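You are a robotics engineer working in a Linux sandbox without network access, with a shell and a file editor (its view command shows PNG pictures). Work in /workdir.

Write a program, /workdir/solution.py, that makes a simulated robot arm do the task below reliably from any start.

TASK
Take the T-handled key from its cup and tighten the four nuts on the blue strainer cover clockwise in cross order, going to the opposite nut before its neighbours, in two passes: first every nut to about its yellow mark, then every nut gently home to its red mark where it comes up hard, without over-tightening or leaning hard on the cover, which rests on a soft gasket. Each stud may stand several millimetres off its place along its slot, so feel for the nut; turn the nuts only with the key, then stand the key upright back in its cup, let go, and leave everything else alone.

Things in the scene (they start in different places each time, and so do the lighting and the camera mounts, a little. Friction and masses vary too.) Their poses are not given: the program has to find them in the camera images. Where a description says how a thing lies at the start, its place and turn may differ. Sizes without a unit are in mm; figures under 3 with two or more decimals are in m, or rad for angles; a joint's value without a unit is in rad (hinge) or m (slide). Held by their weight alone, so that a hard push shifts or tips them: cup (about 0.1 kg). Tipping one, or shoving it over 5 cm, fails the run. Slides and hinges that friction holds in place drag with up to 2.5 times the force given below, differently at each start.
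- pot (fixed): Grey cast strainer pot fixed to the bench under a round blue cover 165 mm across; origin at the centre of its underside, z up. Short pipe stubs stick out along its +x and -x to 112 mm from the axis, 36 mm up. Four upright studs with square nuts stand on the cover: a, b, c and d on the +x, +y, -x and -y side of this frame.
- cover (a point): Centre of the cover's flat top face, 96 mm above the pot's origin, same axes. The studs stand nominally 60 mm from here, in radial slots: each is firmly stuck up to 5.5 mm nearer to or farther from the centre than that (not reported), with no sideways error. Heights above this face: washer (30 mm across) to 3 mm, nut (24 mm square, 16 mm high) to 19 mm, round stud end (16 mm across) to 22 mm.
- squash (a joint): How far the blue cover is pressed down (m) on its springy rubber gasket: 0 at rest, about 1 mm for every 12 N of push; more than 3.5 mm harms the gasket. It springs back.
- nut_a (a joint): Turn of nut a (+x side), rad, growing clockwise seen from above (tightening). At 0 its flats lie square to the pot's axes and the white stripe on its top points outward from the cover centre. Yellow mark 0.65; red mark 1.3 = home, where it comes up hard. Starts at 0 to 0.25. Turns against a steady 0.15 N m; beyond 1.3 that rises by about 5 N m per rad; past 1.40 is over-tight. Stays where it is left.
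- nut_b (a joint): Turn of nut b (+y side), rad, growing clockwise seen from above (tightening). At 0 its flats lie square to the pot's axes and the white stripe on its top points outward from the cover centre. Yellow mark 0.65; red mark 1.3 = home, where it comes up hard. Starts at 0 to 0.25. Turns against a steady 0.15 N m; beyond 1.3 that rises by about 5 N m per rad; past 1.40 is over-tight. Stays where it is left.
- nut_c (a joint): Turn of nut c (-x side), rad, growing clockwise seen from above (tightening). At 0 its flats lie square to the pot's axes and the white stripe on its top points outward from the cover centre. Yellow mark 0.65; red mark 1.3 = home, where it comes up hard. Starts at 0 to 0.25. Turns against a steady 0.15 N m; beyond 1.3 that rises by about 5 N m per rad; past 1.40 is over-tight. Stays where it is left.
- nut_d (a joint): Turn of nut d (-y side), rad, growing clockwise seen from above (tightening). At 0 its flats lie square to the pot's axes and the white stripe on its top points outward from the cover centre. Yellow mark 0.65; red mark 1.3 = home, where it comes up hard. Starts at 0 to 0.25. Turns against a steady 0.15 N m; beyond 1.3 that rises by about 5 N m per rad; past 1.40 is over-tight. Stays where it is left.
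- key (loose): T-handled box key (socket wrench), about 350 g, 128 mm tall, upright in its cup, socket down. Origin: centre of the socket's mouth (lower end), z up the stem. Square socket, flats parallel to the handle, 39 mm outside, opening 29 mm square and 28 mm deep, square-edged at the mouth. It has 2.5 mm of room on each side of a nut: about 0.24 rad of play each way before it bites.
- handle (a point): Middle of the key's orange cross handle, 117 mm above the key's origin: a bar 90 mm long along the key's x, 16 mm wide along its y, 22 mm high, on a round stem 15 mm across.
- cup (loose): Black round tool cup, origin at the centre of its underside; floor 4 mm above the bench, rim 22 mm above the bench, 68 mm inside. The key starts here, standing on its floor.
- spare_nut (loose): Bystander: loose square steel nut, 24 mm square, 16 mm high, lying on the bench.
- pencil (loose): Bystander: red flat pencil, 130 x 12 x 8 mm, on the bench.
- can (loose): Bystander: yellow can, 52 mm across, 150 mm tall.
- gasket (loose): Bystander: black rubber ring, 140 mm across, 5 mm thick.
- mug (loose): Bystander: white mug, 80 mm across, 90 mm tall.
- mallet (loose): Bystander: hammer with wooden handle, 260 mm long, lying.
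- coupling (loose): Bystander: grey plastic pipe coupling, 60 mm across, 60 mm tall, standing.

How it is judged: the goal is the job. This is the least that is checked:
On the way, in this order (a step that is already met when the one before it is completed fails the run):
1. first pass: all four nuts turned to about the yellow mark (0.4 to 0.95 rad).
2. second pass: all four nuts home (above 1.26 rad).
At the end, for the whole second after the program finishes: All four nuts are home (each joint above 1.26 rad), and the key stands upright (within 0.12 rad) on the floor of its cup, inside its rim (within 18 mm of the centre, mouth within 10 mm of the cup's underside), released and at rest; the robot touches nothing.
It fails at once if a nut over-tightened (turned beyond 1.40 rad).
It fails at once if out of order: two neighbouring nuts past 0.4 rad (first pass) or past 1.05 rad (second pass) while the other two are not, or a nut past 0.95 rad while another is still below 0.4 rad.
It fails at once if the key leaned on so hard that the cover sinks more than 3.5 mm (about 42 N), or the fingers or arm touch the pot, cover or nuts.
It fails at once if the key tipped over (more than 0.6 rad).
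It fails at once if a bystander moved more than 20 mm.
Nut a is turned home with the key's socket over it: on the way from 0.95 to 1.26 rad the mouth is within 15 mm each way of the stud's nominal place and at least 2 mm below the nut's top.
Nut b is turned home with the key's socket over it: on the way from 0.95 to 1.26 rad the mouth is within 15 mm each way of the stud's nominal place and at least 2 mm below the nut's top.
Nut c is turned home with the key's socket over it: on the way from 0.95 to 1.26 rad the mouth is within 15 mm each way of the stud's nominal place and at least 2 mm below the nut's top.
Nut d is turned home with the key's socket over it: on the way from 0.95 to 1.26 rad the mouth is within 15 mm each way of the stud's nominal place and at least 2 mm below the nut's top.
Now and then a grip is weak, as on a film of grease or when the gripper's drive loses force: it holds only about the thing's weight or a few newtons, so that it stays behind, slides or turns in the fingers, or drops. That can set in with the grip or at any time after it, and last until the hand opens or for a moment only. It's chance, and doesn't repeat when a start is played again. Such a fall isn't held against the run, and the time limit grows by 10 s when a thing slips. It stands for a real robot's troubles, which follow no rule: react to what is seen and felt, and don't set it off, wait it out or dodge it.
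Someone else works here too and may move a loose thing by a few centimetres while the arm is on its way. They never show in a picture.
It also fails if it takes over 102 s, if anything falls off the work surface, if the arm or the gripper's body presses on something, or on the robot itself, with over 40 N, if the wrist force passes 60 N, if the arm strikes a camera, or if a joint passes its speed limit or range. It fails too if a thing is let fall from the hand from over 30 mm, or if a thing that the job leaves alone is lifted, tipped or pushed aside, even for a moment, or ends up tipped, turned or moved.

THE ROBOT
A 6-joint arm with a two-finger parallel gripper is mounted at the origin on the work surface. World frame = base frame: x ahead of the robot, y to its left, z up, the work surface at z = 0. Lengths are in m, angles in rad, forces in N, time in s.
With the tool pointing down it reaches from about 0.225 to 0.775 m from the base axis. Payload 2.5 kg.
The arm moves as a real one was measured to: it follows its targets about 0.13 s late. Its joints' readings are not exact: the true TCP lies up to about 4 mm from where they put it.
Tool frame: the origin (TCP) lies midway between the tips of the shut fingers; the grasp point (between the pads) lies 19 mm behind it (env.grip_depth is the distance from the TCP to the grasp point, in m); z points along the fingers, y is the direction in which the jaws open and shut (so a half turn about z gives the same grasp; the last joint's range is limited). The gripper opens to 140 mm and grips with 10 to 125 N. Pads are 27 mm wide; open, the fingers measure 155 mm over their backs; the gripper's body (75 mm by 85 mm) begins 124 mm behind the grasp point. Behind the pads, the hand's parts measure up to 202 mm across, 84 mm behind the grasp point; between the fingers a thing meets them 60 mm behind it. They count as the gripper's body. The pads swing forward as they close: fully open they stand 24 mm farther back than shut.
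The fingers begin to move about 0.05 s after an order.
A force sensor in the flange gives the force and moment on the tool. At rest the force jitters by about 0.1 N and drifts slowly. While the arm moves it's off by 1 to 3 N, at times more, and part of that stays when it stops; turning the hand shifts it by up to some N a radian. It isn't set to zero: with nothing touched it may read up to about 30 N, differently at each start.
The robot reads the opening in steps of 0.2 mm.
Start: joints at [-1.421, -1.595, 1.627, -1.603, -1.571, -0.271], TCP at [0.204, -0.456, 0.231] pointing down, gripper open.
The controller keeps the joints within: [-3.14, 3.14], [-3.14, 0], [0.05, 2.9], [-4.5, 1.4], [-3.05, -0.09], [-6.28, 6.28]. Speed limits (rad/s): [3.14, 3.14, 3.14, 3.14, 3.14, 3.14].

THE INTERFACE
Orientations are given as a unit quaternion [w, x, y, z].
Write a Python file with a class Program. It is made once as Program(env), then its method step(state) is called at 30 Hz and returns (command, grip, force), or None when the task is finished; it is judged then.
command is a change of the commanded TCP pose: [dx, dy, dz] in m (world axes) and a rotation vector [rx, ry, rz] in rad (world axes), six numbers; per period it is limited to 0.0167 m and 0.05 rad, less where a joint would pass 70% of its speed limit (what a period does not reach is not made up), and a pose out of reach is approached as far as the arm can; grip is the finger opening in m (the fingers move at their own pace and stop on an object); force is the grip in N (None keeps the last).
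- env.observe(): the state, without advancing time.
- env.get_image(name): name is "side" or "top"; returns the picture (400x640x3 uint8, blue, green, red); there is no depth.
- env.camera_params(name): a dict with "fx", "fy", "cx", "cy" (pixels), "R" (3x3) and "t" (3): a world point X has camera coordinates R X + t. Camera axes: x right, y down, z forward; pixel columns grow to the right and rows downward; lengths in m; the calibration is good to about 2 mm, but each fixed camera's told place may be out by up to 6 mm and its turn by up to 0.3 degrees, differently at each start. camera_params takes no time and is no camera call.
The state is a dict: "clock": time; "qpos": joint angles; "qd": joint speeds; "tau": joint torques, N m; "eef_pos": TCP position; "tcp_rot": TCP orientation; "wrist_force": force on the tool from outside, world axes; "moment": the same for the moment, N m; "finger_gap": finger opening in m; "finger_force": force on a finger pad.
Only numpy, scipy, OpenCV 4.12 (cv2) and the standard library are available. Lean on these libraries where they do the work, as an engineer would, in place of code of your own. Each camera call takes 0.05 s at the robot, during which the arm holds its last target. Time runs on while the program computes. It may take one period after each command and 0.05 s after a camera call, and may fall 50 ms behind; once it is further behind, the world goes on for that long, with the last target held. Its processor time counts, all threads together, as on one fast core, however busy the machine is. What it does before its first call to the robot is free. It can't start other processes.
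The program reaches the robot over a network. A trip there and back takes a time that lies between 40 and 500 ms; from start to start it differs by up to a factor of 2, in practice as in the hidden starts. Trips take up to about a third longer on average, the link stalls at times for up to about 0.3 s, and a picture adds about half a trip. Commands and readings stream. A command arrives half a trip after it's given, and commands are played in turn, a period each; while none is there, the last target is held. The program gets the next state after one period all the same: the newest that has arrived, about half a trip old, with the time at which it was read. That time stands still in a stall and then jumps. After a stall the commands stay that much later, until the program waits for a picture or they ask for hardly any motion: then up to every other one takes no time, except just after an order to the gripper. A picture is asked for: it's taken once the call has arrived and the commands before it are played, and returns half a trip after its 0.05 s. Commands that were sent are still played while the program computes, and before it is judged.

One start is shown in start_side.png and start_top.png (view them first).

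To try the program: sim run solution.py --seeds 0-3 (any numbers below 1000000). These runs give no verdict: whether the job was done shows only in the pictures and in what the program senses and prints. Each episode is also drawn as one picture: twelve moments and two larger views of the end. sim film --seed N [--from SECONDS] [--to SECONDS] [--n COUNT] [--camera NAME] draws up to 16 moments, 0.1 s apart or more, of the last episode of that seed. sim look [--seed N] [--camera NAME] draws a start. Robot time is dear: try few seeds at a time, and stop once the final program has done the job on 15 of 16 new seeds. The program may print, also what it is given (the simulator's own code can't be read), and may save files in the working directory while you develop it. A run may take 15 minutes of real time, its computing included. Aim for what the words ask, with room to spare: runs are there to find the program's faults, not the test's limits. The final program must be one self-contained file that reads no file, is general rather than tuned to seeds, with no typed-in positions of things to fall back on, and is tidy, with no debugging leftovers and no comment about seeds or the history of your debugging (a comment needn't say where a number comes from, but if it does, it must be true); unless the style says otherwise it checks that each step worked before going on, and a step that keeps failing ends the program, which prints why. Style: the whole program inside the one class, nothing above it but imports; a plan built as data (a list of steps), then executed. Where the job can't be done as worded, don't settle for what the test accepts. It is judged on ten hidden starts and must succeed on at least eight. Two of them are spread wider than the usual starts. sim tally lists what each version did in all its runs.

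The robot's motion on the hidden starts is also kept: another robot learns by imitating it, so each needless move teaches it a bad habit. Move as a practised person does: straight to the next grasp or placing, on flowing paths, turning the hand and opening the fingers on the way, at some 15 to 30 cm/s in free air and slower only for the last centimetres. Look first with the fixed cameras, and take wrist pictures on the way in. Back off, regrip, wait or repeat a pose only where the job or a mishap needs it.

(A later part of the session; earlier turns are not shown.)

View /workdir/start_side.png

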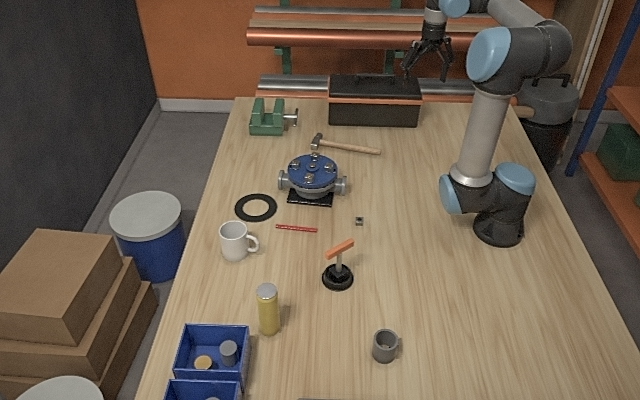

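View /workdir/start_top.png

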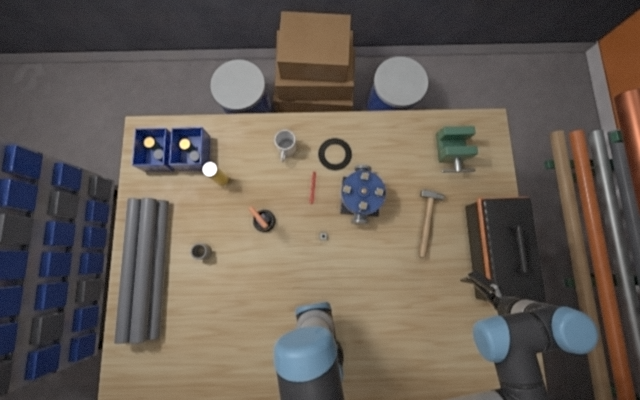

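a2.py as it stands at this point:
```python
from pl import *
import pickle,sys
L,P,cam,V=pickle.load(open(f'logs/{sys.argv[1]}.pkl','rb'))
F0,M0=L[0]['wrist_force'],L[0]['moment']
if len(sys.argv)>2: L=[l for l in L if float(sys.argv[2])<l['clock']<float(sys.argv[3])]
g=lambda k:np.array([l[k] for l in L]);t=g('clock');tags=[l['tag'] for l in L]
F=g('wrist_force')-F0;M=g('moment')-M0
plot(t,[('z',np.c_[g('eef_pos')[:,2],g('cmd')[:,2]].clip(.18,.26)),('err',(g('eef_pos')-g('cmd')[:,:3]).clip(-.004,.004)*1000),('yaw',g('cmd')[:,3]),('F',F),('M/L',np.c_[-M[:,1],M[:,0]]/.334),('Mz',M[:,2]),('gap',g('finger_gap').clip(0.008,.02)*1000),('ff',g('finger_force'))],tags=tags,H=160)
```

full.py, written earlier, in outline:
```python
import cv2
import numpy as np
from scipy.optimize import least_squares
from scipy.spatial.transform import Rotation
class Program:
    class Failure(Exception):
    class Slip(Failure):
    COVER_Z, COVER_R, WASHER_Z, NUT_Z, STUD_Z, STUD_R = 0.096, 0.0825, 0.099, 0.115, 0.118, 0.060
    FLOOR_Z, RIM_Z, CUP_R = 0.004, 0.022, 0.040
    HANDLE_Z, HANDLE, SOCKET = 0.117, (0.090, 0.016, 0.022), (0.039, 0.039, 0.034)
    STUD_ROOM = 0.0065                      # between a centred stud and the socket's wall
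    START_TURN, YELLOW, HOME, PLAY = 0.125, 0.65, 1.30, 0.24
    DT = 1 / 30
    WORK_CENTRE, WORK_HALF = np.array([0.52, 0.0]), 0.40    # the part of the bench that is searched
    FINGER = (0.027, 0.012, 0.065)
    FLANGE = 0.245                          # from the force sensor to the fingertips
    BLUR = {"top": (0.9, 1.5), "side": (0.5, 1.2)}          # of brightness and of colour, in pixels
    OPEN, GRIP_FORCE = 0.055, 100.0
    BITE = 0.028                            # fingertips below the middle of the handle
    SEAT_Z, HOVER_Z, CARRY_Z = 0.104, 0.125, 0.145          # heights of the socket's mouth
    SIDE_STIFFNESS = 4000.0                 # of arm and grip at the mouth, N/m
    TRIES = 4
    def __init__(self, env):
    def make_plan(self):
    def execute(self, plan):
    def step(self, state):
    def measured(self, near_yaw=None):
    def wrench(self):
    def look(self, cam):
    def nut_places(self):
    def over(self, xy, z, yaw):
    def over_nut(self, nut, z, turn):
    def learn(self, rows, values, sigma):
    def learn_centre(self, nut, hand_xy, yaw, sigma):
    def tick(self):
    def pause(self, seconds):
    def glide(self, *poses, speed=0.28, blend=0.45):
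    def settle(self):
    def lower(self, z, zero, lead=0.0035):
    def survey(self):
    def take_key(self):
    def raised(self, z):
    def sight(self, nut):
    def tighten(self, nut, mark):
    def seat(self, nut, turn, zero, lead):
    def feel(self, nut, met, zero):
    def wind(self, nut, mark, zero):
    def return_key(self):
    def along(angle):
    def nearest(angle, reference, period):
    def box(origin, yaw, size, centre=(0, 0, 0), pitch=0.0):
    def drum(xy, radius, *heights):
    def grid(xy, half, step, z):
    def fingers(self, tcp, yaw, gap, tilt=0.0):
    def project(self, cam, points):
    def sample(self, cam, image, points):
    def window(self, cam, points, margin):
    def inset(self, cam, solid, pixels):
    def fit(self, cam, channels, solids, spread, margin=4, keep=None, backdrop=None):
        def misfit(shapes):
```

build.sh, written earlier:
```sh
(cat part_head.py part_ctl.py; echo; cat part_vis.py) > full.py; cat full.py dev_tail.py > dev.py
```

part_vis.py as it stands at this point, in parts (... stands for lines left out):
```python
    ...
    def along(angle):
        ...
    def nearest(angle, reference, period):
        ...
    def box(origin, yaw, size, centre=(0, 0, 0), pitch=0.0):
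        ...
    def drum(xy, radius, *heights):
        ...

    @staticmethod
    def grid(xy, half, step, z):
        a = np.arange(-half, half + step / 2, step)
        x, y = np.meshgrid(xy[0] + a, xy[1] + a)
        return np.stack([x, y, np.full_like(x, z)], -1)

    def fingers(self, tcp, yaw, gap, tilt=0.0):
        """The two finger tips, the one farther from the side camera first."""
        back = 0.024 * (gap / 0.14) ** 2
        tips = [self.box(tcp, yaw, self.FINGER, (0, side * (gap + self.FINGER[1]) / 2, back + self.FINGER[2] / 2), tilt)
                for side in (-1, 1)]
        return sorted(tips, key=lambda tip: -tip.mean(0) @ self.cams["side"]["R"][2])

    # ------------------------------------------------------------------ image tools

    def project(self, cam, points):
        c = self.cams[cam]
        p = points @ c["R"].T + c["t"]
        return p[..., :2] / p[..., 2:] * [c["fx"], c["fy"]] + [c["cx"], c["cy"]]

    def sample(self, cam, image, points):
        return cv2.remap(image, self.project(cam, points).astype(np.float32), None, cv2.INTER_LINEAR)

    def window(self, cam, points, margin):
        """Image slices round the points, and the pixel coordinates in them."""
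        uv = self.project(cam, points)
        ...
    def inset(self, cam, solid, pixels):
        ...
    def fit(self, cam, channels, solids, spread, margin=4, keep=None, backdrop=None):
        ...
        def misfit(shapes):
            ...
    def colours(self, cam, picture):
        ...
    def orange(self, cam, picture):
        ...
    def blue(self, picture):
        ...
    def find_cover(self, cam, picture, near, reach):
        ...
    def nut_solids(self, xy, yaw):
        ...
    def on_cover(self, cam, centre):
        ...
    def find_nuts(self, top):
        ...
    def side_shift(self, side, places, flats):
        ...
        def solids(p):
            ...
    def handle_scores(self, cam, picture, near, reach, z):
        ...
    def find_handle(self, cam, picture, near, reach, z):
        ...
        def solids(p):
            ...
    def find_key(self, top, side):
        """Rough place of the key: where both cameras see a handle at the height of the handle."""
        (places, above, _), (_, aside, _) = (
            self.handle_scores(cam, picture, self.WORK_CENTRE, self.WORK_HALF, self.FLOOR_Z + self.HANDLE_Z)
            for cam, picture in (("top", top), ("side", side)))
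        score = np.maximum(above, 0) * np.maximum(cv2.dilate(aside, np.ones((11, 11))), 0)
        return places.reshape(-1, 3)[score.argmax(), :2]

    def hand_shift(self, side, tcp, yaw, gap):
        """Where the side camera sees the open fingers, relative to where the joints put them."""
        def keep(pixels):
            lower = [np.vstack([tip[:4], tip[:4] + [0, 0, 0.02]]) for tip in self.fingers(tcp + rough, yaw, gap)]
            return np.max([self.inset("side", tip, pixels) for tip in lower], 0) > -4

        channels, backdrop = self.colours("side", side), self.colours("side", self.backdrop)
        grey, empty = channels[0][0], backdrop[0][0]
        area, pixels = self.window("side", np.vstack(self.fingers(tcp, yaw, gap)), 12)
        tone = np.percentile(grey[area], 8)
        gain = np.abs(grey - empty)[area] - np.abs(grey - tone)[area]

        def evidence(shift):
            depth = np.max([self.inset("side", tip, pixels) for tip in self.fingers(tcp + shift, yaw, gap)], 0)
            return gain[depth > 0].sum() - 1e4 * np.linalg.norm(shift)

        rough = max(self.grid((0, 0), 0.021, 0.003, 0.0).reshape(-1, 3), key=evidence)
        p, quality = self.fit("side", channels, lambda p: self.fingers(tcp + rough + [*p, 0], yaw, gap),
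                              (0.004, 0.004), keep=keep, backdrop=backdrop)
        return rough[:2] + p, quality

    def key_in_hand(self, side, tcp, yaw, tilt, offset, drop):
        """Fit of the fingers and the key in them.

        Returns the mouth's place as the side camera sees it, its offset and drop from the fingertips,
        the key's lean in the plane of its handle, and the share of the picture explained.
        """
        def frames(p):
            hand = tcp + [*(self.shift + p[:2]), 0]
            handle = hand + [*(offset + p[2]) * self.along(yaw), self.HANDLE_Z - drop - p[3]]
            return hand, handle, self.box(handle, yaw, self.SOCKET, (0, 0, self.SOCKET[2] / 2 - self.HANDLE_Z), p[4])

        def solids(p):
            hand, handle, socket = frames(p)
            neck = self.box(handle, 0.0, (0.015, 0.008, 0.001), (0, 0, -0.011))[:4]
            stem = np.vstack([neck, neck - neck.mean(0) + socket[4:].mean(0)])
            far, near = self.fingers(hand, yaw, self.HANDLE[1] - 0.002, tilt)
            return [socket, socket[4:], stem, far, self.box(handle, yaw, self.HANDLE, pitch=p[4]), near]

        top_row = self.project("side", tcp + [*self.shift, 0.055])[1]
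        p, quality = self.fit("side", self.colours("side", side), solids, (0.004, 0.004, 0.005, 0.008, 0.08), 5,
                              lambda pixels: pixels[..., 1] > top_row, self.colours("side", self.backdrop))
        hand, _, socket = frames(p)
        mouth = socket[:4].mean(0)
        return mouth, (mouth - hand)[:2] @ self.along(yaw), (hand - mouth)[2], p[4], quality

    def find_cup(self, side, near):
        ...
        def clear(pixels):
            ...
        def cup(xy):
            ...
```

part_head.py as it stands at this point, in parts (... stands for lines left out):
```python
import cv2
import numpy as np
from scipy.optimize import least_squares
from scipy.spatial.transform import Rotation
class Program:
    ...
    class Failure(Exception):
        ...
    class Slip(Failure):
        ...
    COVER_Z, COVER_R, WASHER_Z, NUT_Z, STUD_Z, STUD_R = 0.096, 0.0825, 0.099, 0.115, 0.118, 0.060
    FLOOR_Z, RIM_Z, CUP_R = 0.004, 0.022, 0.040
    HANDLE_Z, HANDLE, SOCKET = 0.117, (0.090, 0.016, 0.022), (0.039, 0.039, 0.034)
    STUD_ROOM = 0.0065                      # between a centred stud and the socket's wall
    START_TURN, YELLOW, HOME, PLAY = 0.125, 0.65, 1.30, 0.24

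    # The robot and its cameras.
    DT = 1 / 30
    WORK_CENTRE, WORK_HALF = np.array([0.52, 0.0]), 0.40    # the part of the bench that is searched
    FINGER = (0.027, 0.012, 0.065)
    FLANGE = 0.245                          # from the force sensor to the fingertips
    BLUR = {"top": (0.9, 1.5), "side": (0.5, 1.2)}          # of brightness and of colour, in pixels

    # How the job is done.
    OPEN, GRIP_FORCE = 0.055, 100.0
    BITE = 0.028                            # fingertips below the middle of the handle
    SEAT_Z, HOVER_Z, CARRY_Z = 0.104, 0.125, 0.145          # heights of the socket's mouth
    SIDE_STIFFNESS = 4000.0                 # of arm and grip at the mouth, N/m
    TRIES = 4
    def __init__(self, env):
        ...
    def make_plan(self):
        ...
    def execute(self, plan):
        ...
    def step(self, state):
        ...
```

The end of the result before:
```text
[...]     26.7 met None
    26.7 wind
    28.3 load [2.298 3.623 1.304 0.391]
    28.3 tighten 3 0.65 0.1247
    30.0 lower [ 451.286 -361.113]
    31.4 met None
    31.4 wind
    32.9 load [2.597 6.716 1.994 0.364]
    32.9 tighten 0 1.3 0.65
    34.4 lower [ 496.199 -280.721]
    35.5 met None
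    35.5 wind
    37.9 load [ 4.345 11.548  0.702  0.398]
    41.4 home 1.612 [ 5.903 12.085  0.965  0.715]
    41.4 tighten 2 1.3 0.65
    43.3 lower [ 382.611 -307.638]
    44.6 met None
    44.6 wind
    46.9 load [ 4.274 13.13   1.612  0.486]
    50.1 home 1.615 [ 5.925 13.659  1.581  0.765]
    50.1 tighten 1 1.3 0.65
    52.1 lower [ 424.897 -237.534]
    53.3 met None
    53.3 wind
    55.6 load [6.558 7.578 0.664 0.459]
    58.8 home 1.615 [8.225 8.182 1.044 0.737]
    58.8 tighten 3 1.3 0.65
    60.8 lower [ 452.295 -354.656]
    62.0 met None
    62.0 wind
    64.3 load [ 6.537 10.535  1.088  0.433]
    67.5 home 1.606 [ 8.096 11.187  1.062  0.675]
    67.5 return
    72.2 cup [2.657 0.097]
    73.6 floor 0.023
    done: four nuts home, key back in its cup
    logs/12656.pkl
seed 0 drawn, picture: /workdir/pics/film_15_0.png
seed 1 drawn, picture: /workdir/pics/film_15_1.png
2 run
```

```bash
cd /workdir; python3 a2.py 73745; cat > a3.py <<'E'
import pickle,sys,cv2,numpy as np
o=[]
for n in sys.argv[1:]:
    L,P,cam,V=pickle.load(open(f'logs/{n}.pkl','rb'))
    for c,im,st,pose,tag in P[2:]:
        p=cam[c]['R']@(st['eef_pos']-[0,0,.06])+cam[c]['t'];u,w=(p[:2]/p[2]*cam[c]['fx']+[320,200]).astype(int)
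        im=cv2.resize(im[w-45:w+55,u-40:u+40],None,fx=4,fy=4,interpolation=2);cv2.putText(im,f"{n} {st['clock']:.1f}",(5,20),0,.6,(255,255,255));o.append(im)
        print(n,(st['eef_pos']-pose[:3])*1000)
while len(o)%6:o.append(o[0]*0)
cv2.imwrite('z2.png',np.vstack([np.hstack(o[i:i+6]) for i in range(0,len(o),6)]))
E
python3 a3.py 73745 12656
```

View /workdir/z.png

View /workdir/z2.png

View /workdir/pics/film_15_0.png

```text
73745 [-0.12238621 -0.01382108  0.30960227]
73745 [-0.30458043  0.04419203 -0.03834867]
73745 [-0.3921361   0.24530245  0.9894998 ]
12656 [-0.13892219 -0.07957062  0.43093678]
12656 [-0.24446853  0.19097212 -0.15001281]
12656 [-0.47466615 -0.12346429  0.93033443]
```

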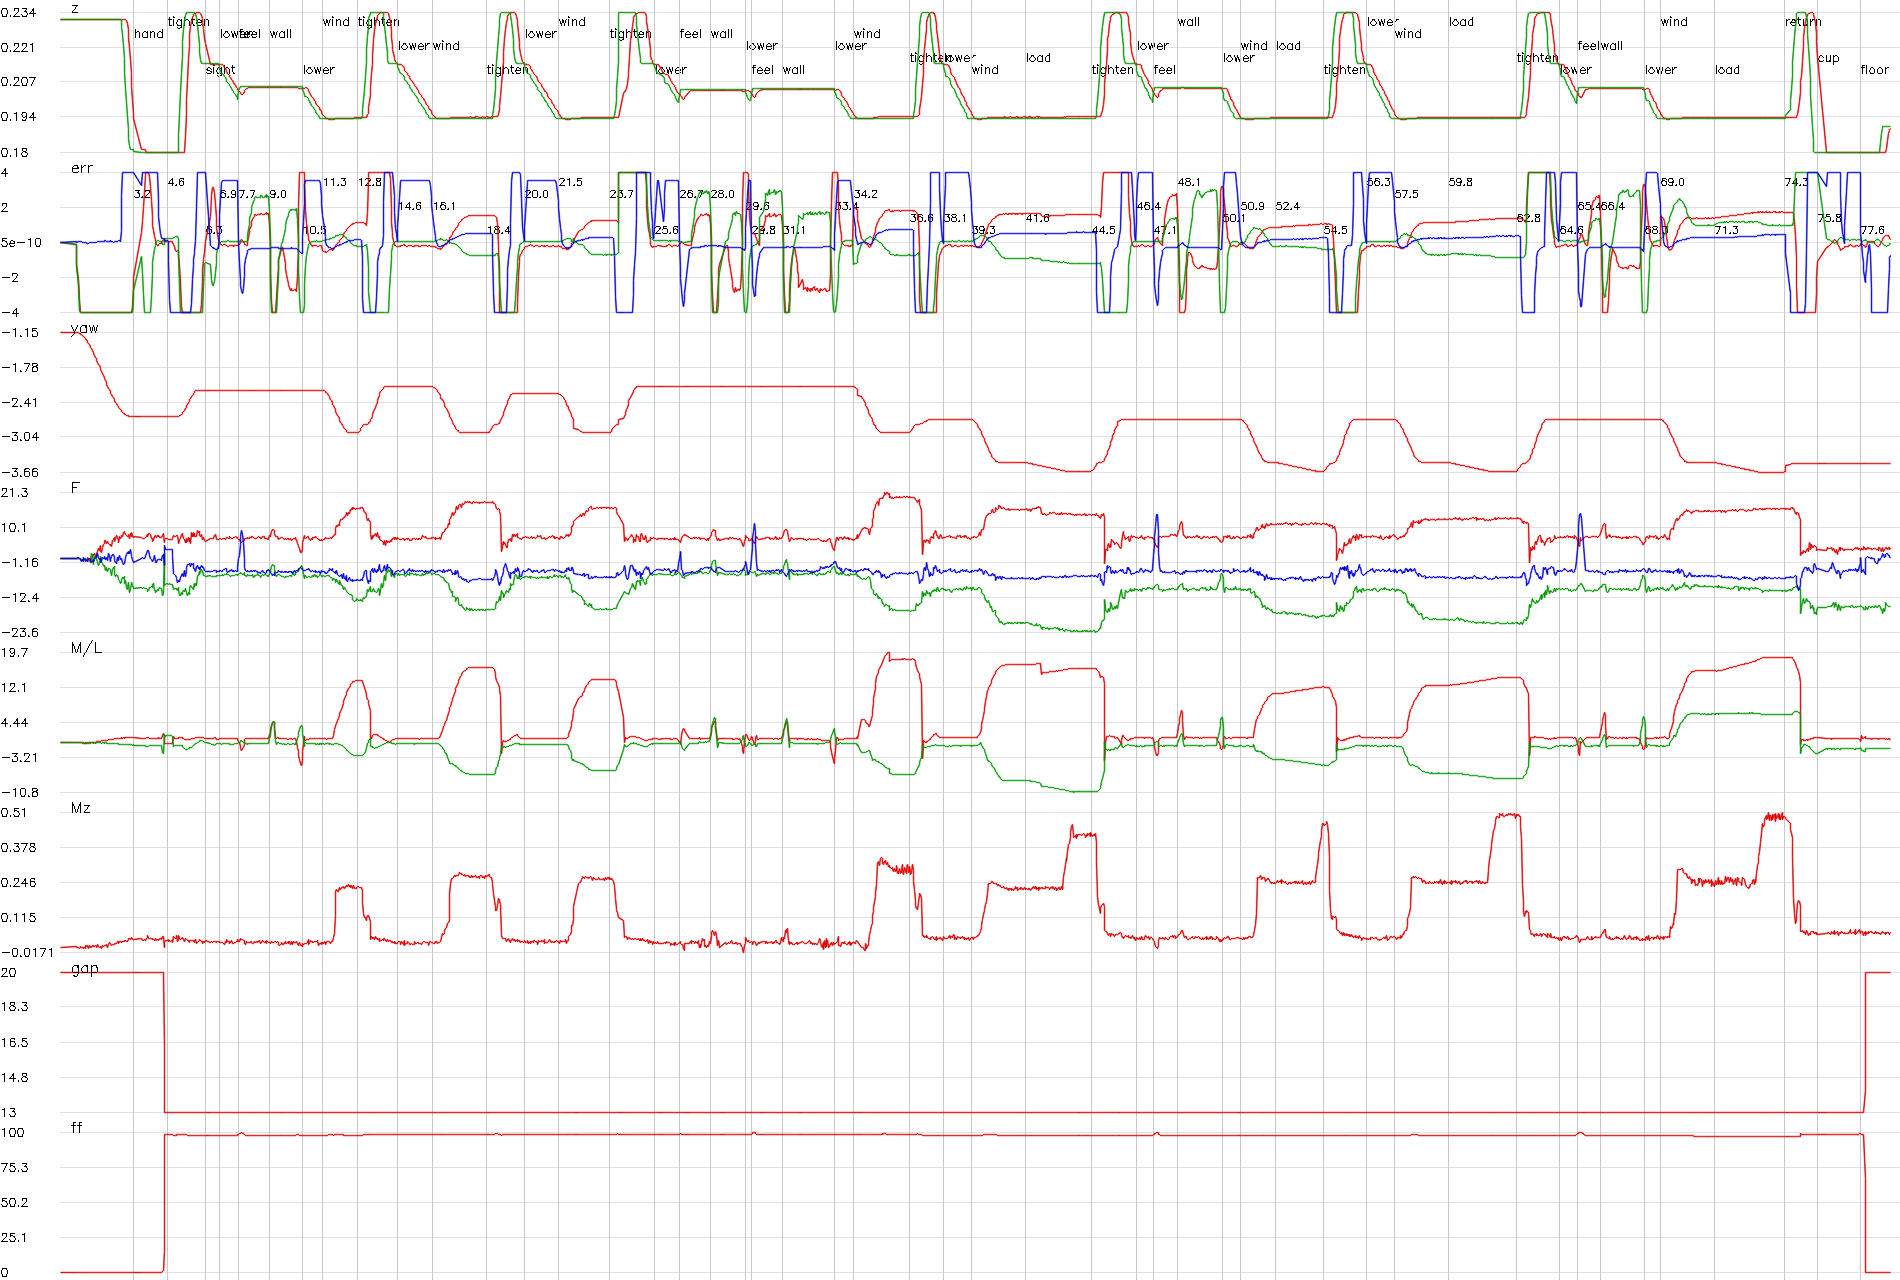

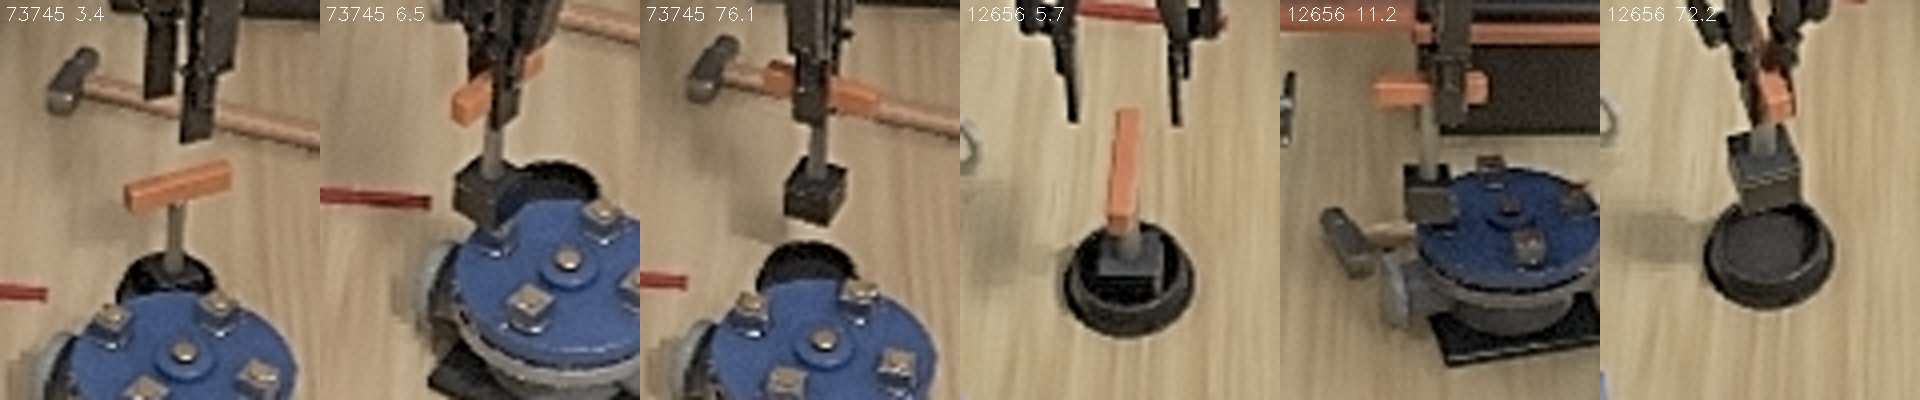

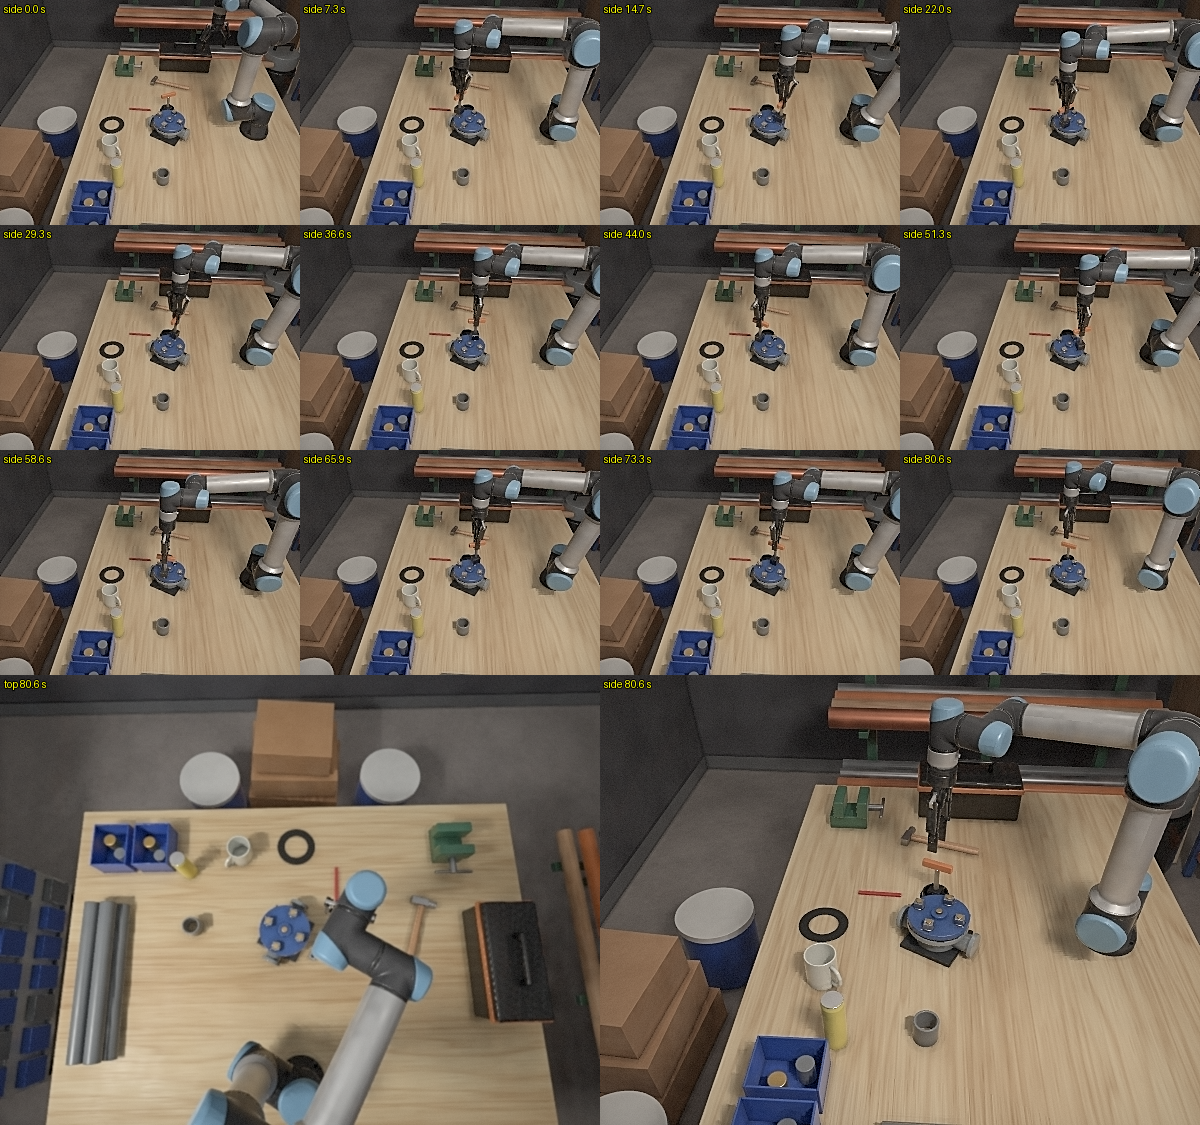

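```bash
cd /workdir; cat > v6.py <<'E'
from full import *
import pickle,time
np.set_printoptions(precision=3,suppress=True,linewidth=200)
v=Program.__new__(Program);o=[]
def pose(st):
    R=Rotation.from_quat(st['tcp_rot'],scalar_first=True).as_matrix();return st['eef_pos'],np.arctan2(R[1,0],R[0,0]),st['finger_gap']
for n in ('73745','12656'):
    L,P,v.cams,V=pickle.load(open(f'logs/{n}.pkl','rb'));v.backdrop=P[1][1]
    for c,im,st,_,_ in P[2:]:
        p,y,g=pose(st);print(g,y)
        u,w=v.project('side',p+[0,0,.02]).astype(int);c=cv2.resize(im[w-30:w+30,u-30:u+30],None,fx=10,fy=10,interpolation=2)
        for s in v.fingers(p+[*V['shift'],0],y,g): cv2.polylines(c,[cv2.convexHull(((v.project('side',s)-[u-30,w-30]+.5)*10).astype(np.int32))],True,(0,255,0))
        o.append(c)
cv2.imwrite('z.png',np.vstack([np.hstack(o[:3]),np.hstack(o[3:])]))
E
python3 v6.py
```

View /workdir/z.png

```text
0.055024 -2.6609159547651413
0.013032 -2.191787631849455
0.013032 2.7697656476879997
0.055024 -1.6019999479153002
0.013032 0.09271256228957381
0.013032 -1.2237482752553699
```

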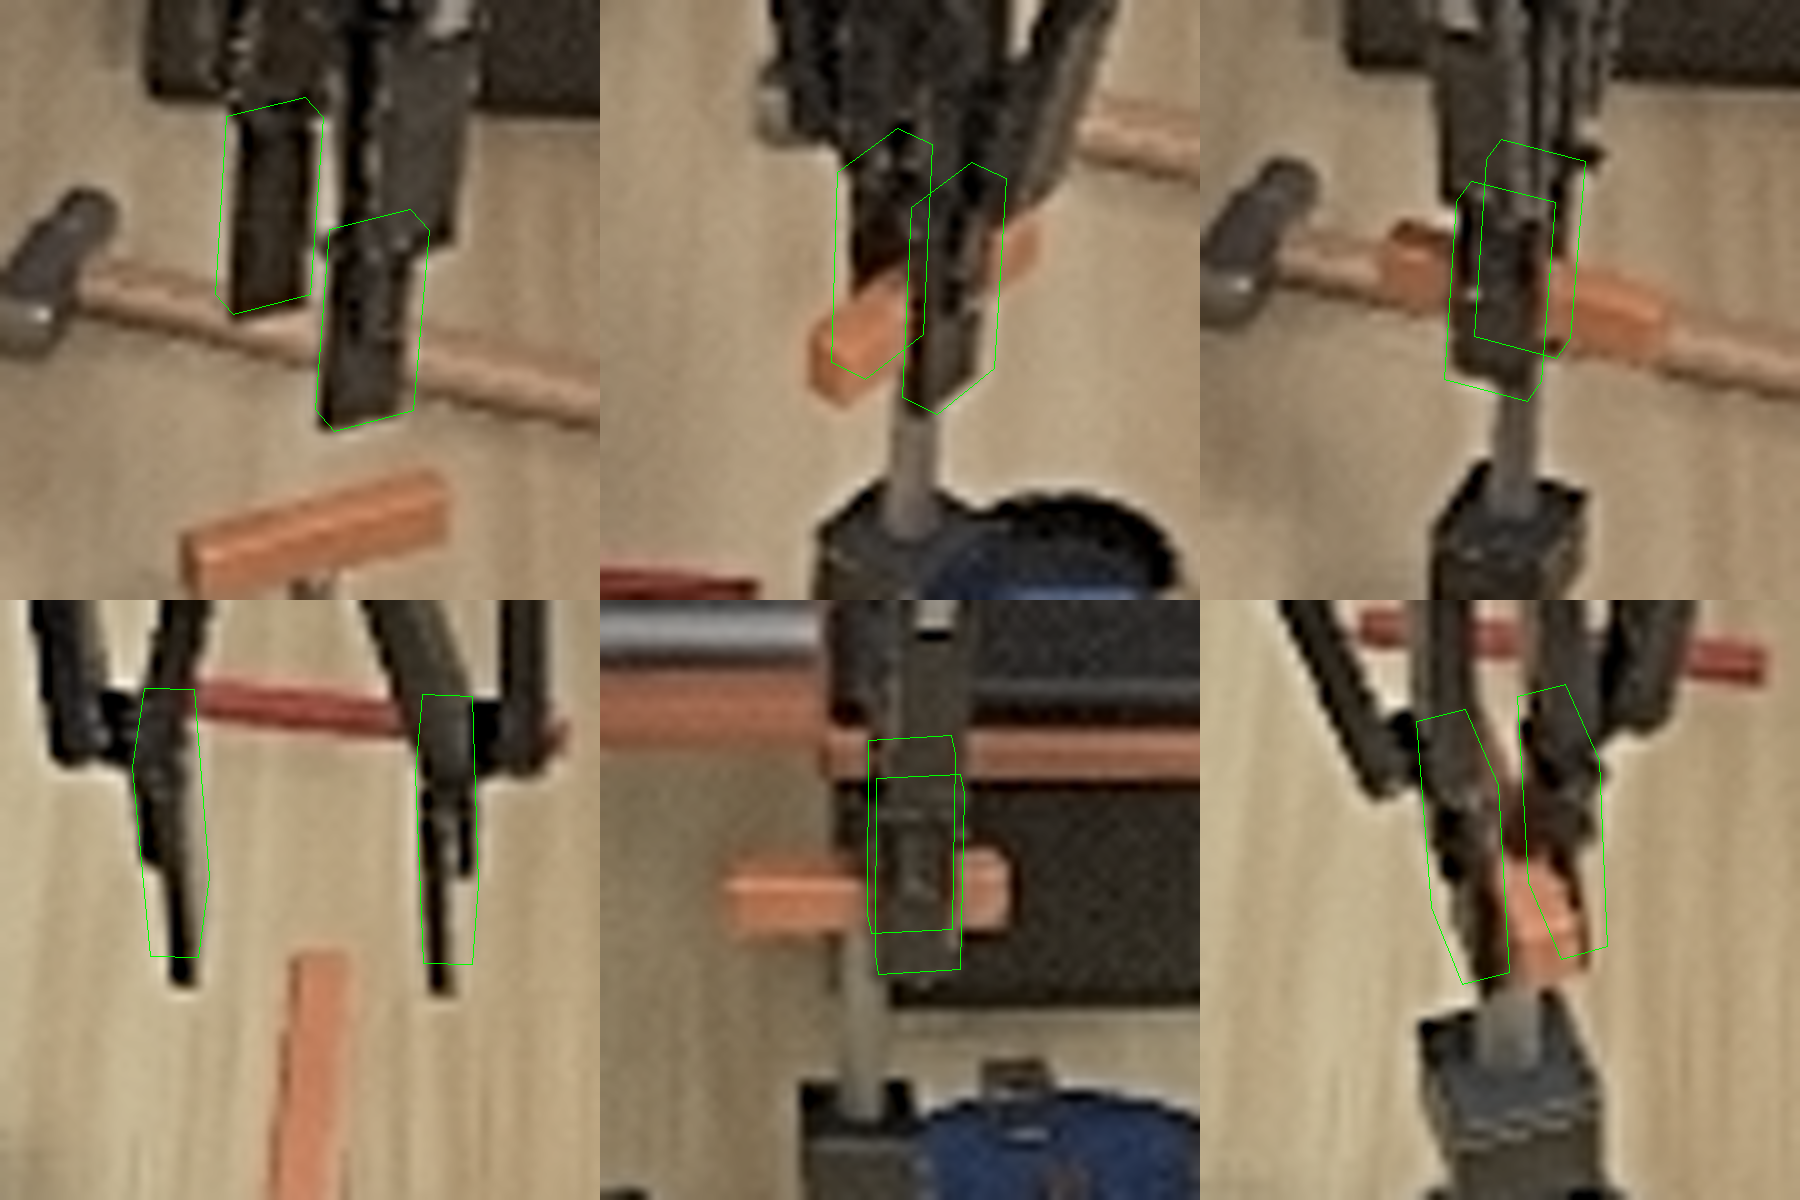

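```bash
cd /workdir; cat > a4.py <<'E'
import pickle,sys,numpy as np
np.set_printoptions(precision=2,suppress=True,linewidth=200)
L,P,cam,V=pickle.load(open('logs/73745.pkl','rb'))
g=lambda k:np.array([l[k] for l in L]);t=g('clock');M=g('moment');X=g('eef_pos')*1000;C=g('cmd');F=np.c_[-M[:,1],M[:,0]]/.334
for a,b in((8.6,9.45),(9.85,10.6),(10.9,13.3)):
    i=np.where((t>a)&(t<b))[0];y=C[i[0],3];R=np.array([[np.cos(y),np.sin(y)],[-np.sin(y),np.cos(y)]])
    for j in i[::1 if a<10 else 3]: print(round(t[j],2),R@(X[j,:2]-X[i[0],:2]),R@(C[j,:2]*1000-X[i[0],:2]),R@(F[j]-F[i[0]]),R@(L[j]['wrist_force']-L[i[0]]['wrist_force'])[:2],round(C[j,3]-y,2),round(M[j,2]-M[i[0],2],3))
    print()
E
python3 a4.py
python3 - <<'E'
s=open('part_vis.py').read()
a=s.index("    def fingers(");b=s.index("    # ------------------------------------------------------------------ image tools")
s=s[:a]+'''    def fingers(self, tcp, yaw, gap, tilt=0.0):
        """Backing, pad and the pad's visible face of each finger; the far finger (from the side camera) first."""
        width, thick, length = self.PAD
        back = 0.024 * (gap / 0.14) ** 2
        toward = np.sign(self.along(yaw + np.pi / 2) @ (self.eye("side") - tcp)[:2])
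        result = []
        for side in (-toward, toward):
            middle = side * (gap + thick) / 2
            backing = self.box(tcp, yaw, (width, 2 * thick, 0.035), (0, middle + side * thick / 2, back + 0.05), tilt)
            pad = self.box(tcp, yaw, self.PAD, (0, middle, back + length / 2), tilt)
            face = self.box(tcp, yaw, (width, 1e-4, length), (0, middle + toward * thick / 2, back + length / 2), tilt)
            result.append([backing, pad, face])
        return result

'''+s[b:]
s=s.replace('''    def project(self''','''    def eye(self, cam):
        return -self.cams[cam]["R"].T @ self.cams[cam]["t"]

    def project(self''')
a=s.index("    def hand_shift(");b=s.index("    def key_in_hand")
s=s[:a]+'''    def hand_shift(self, side, tcp, yaw, gap):
        """Where the side camera sees the open fingers, relative to where the joints put them."""
        def pads(shift):
            return [finger[1] for finger in self.fingers(tcp + [*shift, 0], yaw, gap)]

        channels, backdrop = self.colours("side", side), self.colours("side", self.backdrop)
        area, pixels = self.window("side", np.vstack(pads((0, 0))), 12)
        grey, empty = channels[0][0][area], backdrop[0][0][area]
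        hand_like = np.abs(grey - empty) - np.abs(grey - np.percentile(grey, 8))

        def evidence(shift):
            depth = np.maximum(*(self.inset("side", pad, pixels) for pad in pads(shift)))
            return np.sum(hand_like * np.clip(0.5 + depth, 0, 1) * (pixels[..., 1] > top_row))

        def near_tips(pixels):
            tips = [np.vstack([pad[:4], pad[:4] + [0, 0, 0.025]]) for pad in pads(rough)]
            return np.maximum(*(self.inset("side", tip, pixels) for tip in tips)) > -4

        top_row = self.project("side", tcp + [0, 0, 0.05])[1]
        rough = max(self.grid((0, 0), 0.021, 0.003, 0.0)[..., :2].reshape(-1, 2), key=evidence)
        p, quality = self.fit("side", channels, lambda p: sum(self.fingers(tcp + [*(rough + p), 0], yaw, gap), []),
                              (0.005, 0.005), keep=near_tips, backdrop=backdrop)
        return rough + p, quality

'''+s[b:]
s=s.replace("stem, far, self.box(handle, yaw, self.HANDLE, pitch=p[4]), near]","stem, *far[:2], self.box(handle, yaw, self.HANDLE, pitch=p[4]), *near[:2]]").replace("self.HANDLE[1] - 0.002, tilt","self.HELD_GAP, tilt")
s=s.replace("        hand, _, socket = frames(p)\n","        hand, _, socket = frames(p)\n        self.DBG=solids(p),hand-tcp\n")
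open('part_vis.py','w').write(s)
s=open('part_head.py').read()
s=s.replace("FINGER = (0.027, 0.012, 0.065)","PAD, HELD_GAP = (0.027, 0.0075, 0.065), 0.013")
open('part_head.py','w').write(s)
E
sh build.sh
cat > v6.py <<'E'
from full import *
import pickle,time
np.set_printoptions(precision=2,suppress=True,linewidth=200)
v=Program.__new__(Program);o=[]
def pose(st):
    R=Rotation.from_quat(st['tcp_rot'],scalar_first=True).as_matrix();return st['eef_pos'],np.arctan2(R[1,0],R[0,0]),st['finger_gap']
def draw(im,p,S):
    u,w=v.project('side',p-[0,0,.02]).astype(int);c=cv2.resize(im[w-30:w+38,u-24:u+24],None,fx=8,fy=8,interpolation=2)
    for s in S: cv2.polylines(c,[cv2.convexHull(((v.project('side',s)-[u-24,w-30]+.5)*8).astype(np.int32))],True,(0,255,0))
    o.append(c)
for n in ('73745','12656','ex'):
    if n=='ex':
        L,P,v.cams=pickle.load(open('ex.pkl','rb'));P=[(0,P[k][0]['side'],P[k][1],0,0) for k in('start','start','pre','lift','hover','t90')];drop=.098
    else: L,P,v.cams,V=pickle.load(open(f'logs/{n}.pkl','rb'));drop=.089
    v.backdrop=P[1][1]
    for c,im,st,_,_ in P[2:]:
        p,y,g=pose(st);t=time.time()
        if g>.03:
            v.shift,q=v.hand_shift(im,p,y,g);print(n,v.shift*1000,q,time.time()-t);draw(im,p,sum(v.fingers(p+[*v.shift,0],y,g),[]))
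        else:
            m,s,d,l,q=v.key_in_hand(im,p,y,0,0,drop);print('  ',v.DBG[1]*1000,np.array([s*1000,(d-drop)*1000,l,q,time.time()-t]));draw(im,p,v.DBG[0])
cv2.imwrite('z.png',np.vstack([np.hstack(o[:5]),np.hstack(o[5:])]))
E
python3 v6.py
```

View /workdir/z.png

```text
8.63 [0. 0.] [2.98 0.21] [0. 0.] [0. 0.] 0.0 0.0
8.66 [ 0.3  -0.01] [3.38 0.21] [-0.01 -0.05] [ 0.12 -0.14] 0.0 -0.003
8.69 [ 0.69 -0.01] [3.78 0.21] [-0.01 -0.  ] [-0.24 -0.51] 0.0 0.003
8.73 [1.2 0. ] [4.18 0.21] [-0.03  0.01] [-0.82 -0.04] 0.0 0.009
8.77 [1.61 0.01] [4.58 0.21] [-0.03 -0.02] [-0.81  0.04] 0.0 0.006
8.8 [1.99 0.  ] [4.98 0.21] [-0.03 -0.01] [-0.71 -0.2 ] 0.0 0.001
8.83 [ 2.4 -0. ] [5.38 0.21] [-0.02 -0.01] [-0.5  -0.58] 0.0 0.003
8.86 [ 2.7  -0.01] [5.78 0.21] [-0.01 -0.01] [-0.39 -0.57] 0.0 0.006
8.9 [ 3.2  -0.01] [6.18 0.21] [-0.03 -0.02] [-0.28 -0.41] 0.0 0.0
8.92 [3.39 0.01] [6.58 0.21] [-0.03 -0.  ] [-0.33 -0.59] 0.0 0.01
8.97 [ 4.01 -0.  ] [6.98 0.21] [ 0.01 -0.02] [ 0.29 -0.42] 0.0 0.003
8.99 [ 4.31 -0.01] [7.38 0.21] [ 0.   -0.02] [ 0.06 -0.33] 0.0 0.002
9.03 [ 4.71 -0.  ] [6.71 0.21] [-1.62  0.05] [-1.21 -0.2 ] 0.0 0.003
9.06 [ 4.93 -0.01] [4.89 0.21] [-2.4   0.04] [-1.77 -0.68] 0.0 0.001
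9.08 [ 5.13 -0.03] [2.42 0.21] [-3.16  0.1 ] [-2.17 -0.65] 0.0 -0.001
9.13 [ 5.57 -0.03] [0.01 0.21] [-4.72  0.16] [-3.92 -0.25] 0.0 0.006
9.17 [ 5.83 -0.05] [-1.69  0.21] [-5.75  0.2 ] [-4.82 -0.16] 0.0 0.004
9.19 [ 6.01 -0.05] [-2.2   0.21] [-6.17  0.23] [-4.68 -0.03] 0.0 0.004
9.22 [ 5.94 -0.1 ] [-2.2   0.21] [-5.87  0.17] [-4.26 -0.29] 0.0 0.005
9.26 [ 5.5  -0.09] [-2.2   0.21] [-4.04 -0.07] [-2.9  -0.41] 0.0 0.005
9.29 [ 4.64 -0.08] [-2.2   0.21] [-0.78 -0.24] [-0.64 -0.13] 0.0 0.006
9.33 [3.02 0.  ] [-2.2   0.21] [0.08 0.05] [-0.28  0.1 ] 0.0 0.001
9.37 [1.46 0.02] [-2.2   0.21] [-0.28  0.  ] [-0.86 -0.23] 0.0 0.007
9.4 [0.15 0.01] [-2.2   0.21] [-0.38 -0.02] [-0.28 -0.79] 0.0 0.003
9.43 [-0.74  0.  ] [-2.2   0.21] [-0.27 -0.04] [-0.58 -0.61] 0.0 -0.004

9.87 [0. 0.] [-0.11  2.98] [0. 0.] [0. 0.] 0.0 0.0
9.9 [-0.01  0.26] [-0.11  3.38] [0.02 0.03] [-0.1  -0.29] 0.0 0.005
9.92 [-0.02  0.43] [-0.11  3.78] [0.02 0.06] [-0.23 -0.03] 0.0 -0.005
9.97 [-0.02  0.96] [-0.11  4.18] [0.04 0.06] [ 0.32 -0.41] 0.0 -0.001
9.99 [-0.04  1.25] [-0.11  4.58] [0.03 0.05] [-0.18 -0.41] 0.0 0.006
10.02 [-0.03  1.63] [-0.11  4.98] [0.01 0.01] [-0.39 -0.42] 0.0 -0.006
10.06 [-0.02  2.01] [-0.11  5.38] [-0.02  0.04] [-0.92 -0.19] 0.0 0.006
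10.1 [-0.02  2.5 ] [-0.11  5.78] [-0.02  0.07] [-0.52  0.1 ] 0.0 0.002
10.13 [-0.02  2.91] [-0.11  6.18] [-0.06  0.08] [-0.86  0.21] 0.0 0.002
10.17 [-0.02  3.32] [-0.11  6.58] [-0.03  0.09] [-0.75 -0.48] 0.0 0.005
10.19 [-0.02  3.6 ] [-0.11  6.98] [-0.05 -0.7 ] [-0.92 -0.74] 0.0 0.005
10.23 [-0.04  3.96] [-0.11  6.31] [-0.02 -2.17] [-0.32 -2.07] 0.0 0.0
10.27 [-0.03  4.24] [-0.11  4.48] [ 0.02 -3.22] [-0.19 -2.69] 0.0 -0.007
10.3 [-0.06  4.51] [-0.11  1.97] [ 0.02 -4.35] [-0.16 -3.08] 0.0 -0.004
10.33 [-0.05  4.77] [-0.11 -0.54] [ 0.04 -5.49] [-0.39 -3.99] 0.0 0.004
10.37 [-0.07  5.05] [-0.11 -2.4 ] [ 0.1  -6.59] [ 0.04 -5.03] 0.0 -0.007
10.39 [-0.09  5.18] [-0.11 -3.1 ] [ 0.08 -7.17] [-0.45 -5.46] 0.0 -0.009
10.43 [-0.13  5.07] [-0.11 -3.1 ] [-0.07 -5.94] [-0.57 -4.01] 0.0 -0.012
10.47 [-0.11  4.55] [-0.11 -3.1 ] [-0.21 -3.57] [-1.27 -2.16] 0.0 -0.002
10.48 [-0.08  4.12] [-0.11 -3.1 ] [-0.27 -1.73] [-0.93 -0.59] 0.0 -0.005
10.52 [-0.03  2.95] [-0.11 -3.1 ] [0.09 0.77] [-0.12  1.36] 0.0 0.001
10.56 [-0.02  0.98] [-0.11 -3.1 ] [-0.02 -0.07] [-0.55  0.24] 0.0 -0.001

10.92 [0. 0.] [-0.09  0.19] [0. 0.] [0. 0.] 0.0 0.0
11.02 [-0.01  0.01] [-0.09  0.19] [-0.01  0.08] [-0.    0.13] 0.0 0.001
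11.12 [ 0.   -0.03] [-0.09  0.19] [0.02 0.02] [ 0.34 -0.29] 0.0 -0.012
11.22 [-0.01 -0.02] [-0.09  0.19] [0.01 0.  ] [-0.04 -0.95] 0.0 -0.006
11.33 [-0.01 -0.03] [-0.25  0.42] [0. 0.] [ 0.35 -0.6 ] -0.0 -0.002
11.42 [ 0.   -0.05] [-0.25  0.46] [-0.    0.03] [0.16 0.08] -0.02 -0.004
11.52 [-0.03 -0.  ] [-0.24  0.53] [-0.    0.01] [-0.02 -0.3 ] -0.07 0.001
11.63 [-0.12  0.18] [-0.23  0.64] [-0.02  0.06] [ 0.32 -0.14] -0.14 0.003
11.72 [-0.15  0.26] [-0.21  0.78] [-0.02  0.1 ] [0.31 0.63] -0.22 0.004
11.83 [-0.2   0.49] [-0.17  0.93] [-1.18  1.63] [0.19 1.49] -0.32 0.032
11.92 [-0.32  0.72] [-0.11  1.08] [-1.99  2.67] [-1.34  3.87] -0.42 0.197
12.03 [-0.4   1.01] [-0.04  1.22] [-2.9   4.19] [-0.15  4.85] -0.52 0.205
12.12 [-0.43  1.26] [0.04 1.34] [-3.56  5.42] [-0.92  6.45] -0.6 0.205
12.22 [-0.43  1.58] [0.11 1.44] [-4.26  7.11] [-0.69  7.66] -0.68 0.209
12.33 [-0.41  1.9 ] [0.17 1.51] [-4.71  8.67] [-0.99  9.09] -0.73 0.209
12.43 [-0.36  2.16] [0.2  1.54] [-5.03  9.91] [-0.24  9.81] -0.76 0.217
12.52 [-0.3   2.34] [0.21 1.55] [-5.13 10.85] [-0.31 10.43] -0.77 0.207
12.62 [-0.27  2.49] [0.21 1.55] [-5.28 11.5 ] [ 0.61 11.67] -0.77 0.203
12.73 [-0.25  2.57] [0.21 1.55] [-5.31 11.76] [ 0.99 11.93] -0.77 0.201
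12.83 [-0.24  2.59] [0.21 1.55] [-5.35 11.83] [ 0.6  12.16] -0.76 0.21
12.93 [-0.25  2.59] [0.21 1.55] [-5.33 11.86] [ 0.64 12.11] -0.72 0.204
13.02 [-0.24  2.59] [0.21 1.55] [-5.33 11.82] [ 0.93 12.58] -0.65 0.194
13.13 [-0.25  2.54] [0.21 1.55] [-4.85 10.29] [ 1.13 10.85] -0.62 0.092
13.22 [-0.23  2.27] [0.23 1.39] [-4.78  7.95] [1.12 9.02] -0.62 0.087

73745 [1.05 5.31] 0.8635556679247133 0.29877471923828125
   [-1.32  1.06  0.  ] [2.79 4.26 0.   0.77 0.16]
   [ 0.08 -2.    0.  ] [5.06 1.57 0.01 0.77 0.24]
12656 [-1.32 -4.91] 0.7586929606347219 0.3087286949157715
   [ 1.83 -2.35  0.  ] [15.35  3.99 -0.02  0.85  0.35]
   [  1.2 -16.8   0. ] [13.38 15.8   0.02  0.77  0.27]
ex [12.52 10.16] 0.8666849569834384 0.263779878616333
   [10.93  9.14  0.  ] [-9.47  3.04  0.    0.83  0.23]
   [8.67 8.03 0.  ] [-7.95  7.89 -0.01  0.82  0.19]
   [11.39  2.92  0.  ] [-5.4  17.18  0.02  0.74  0.31]
```

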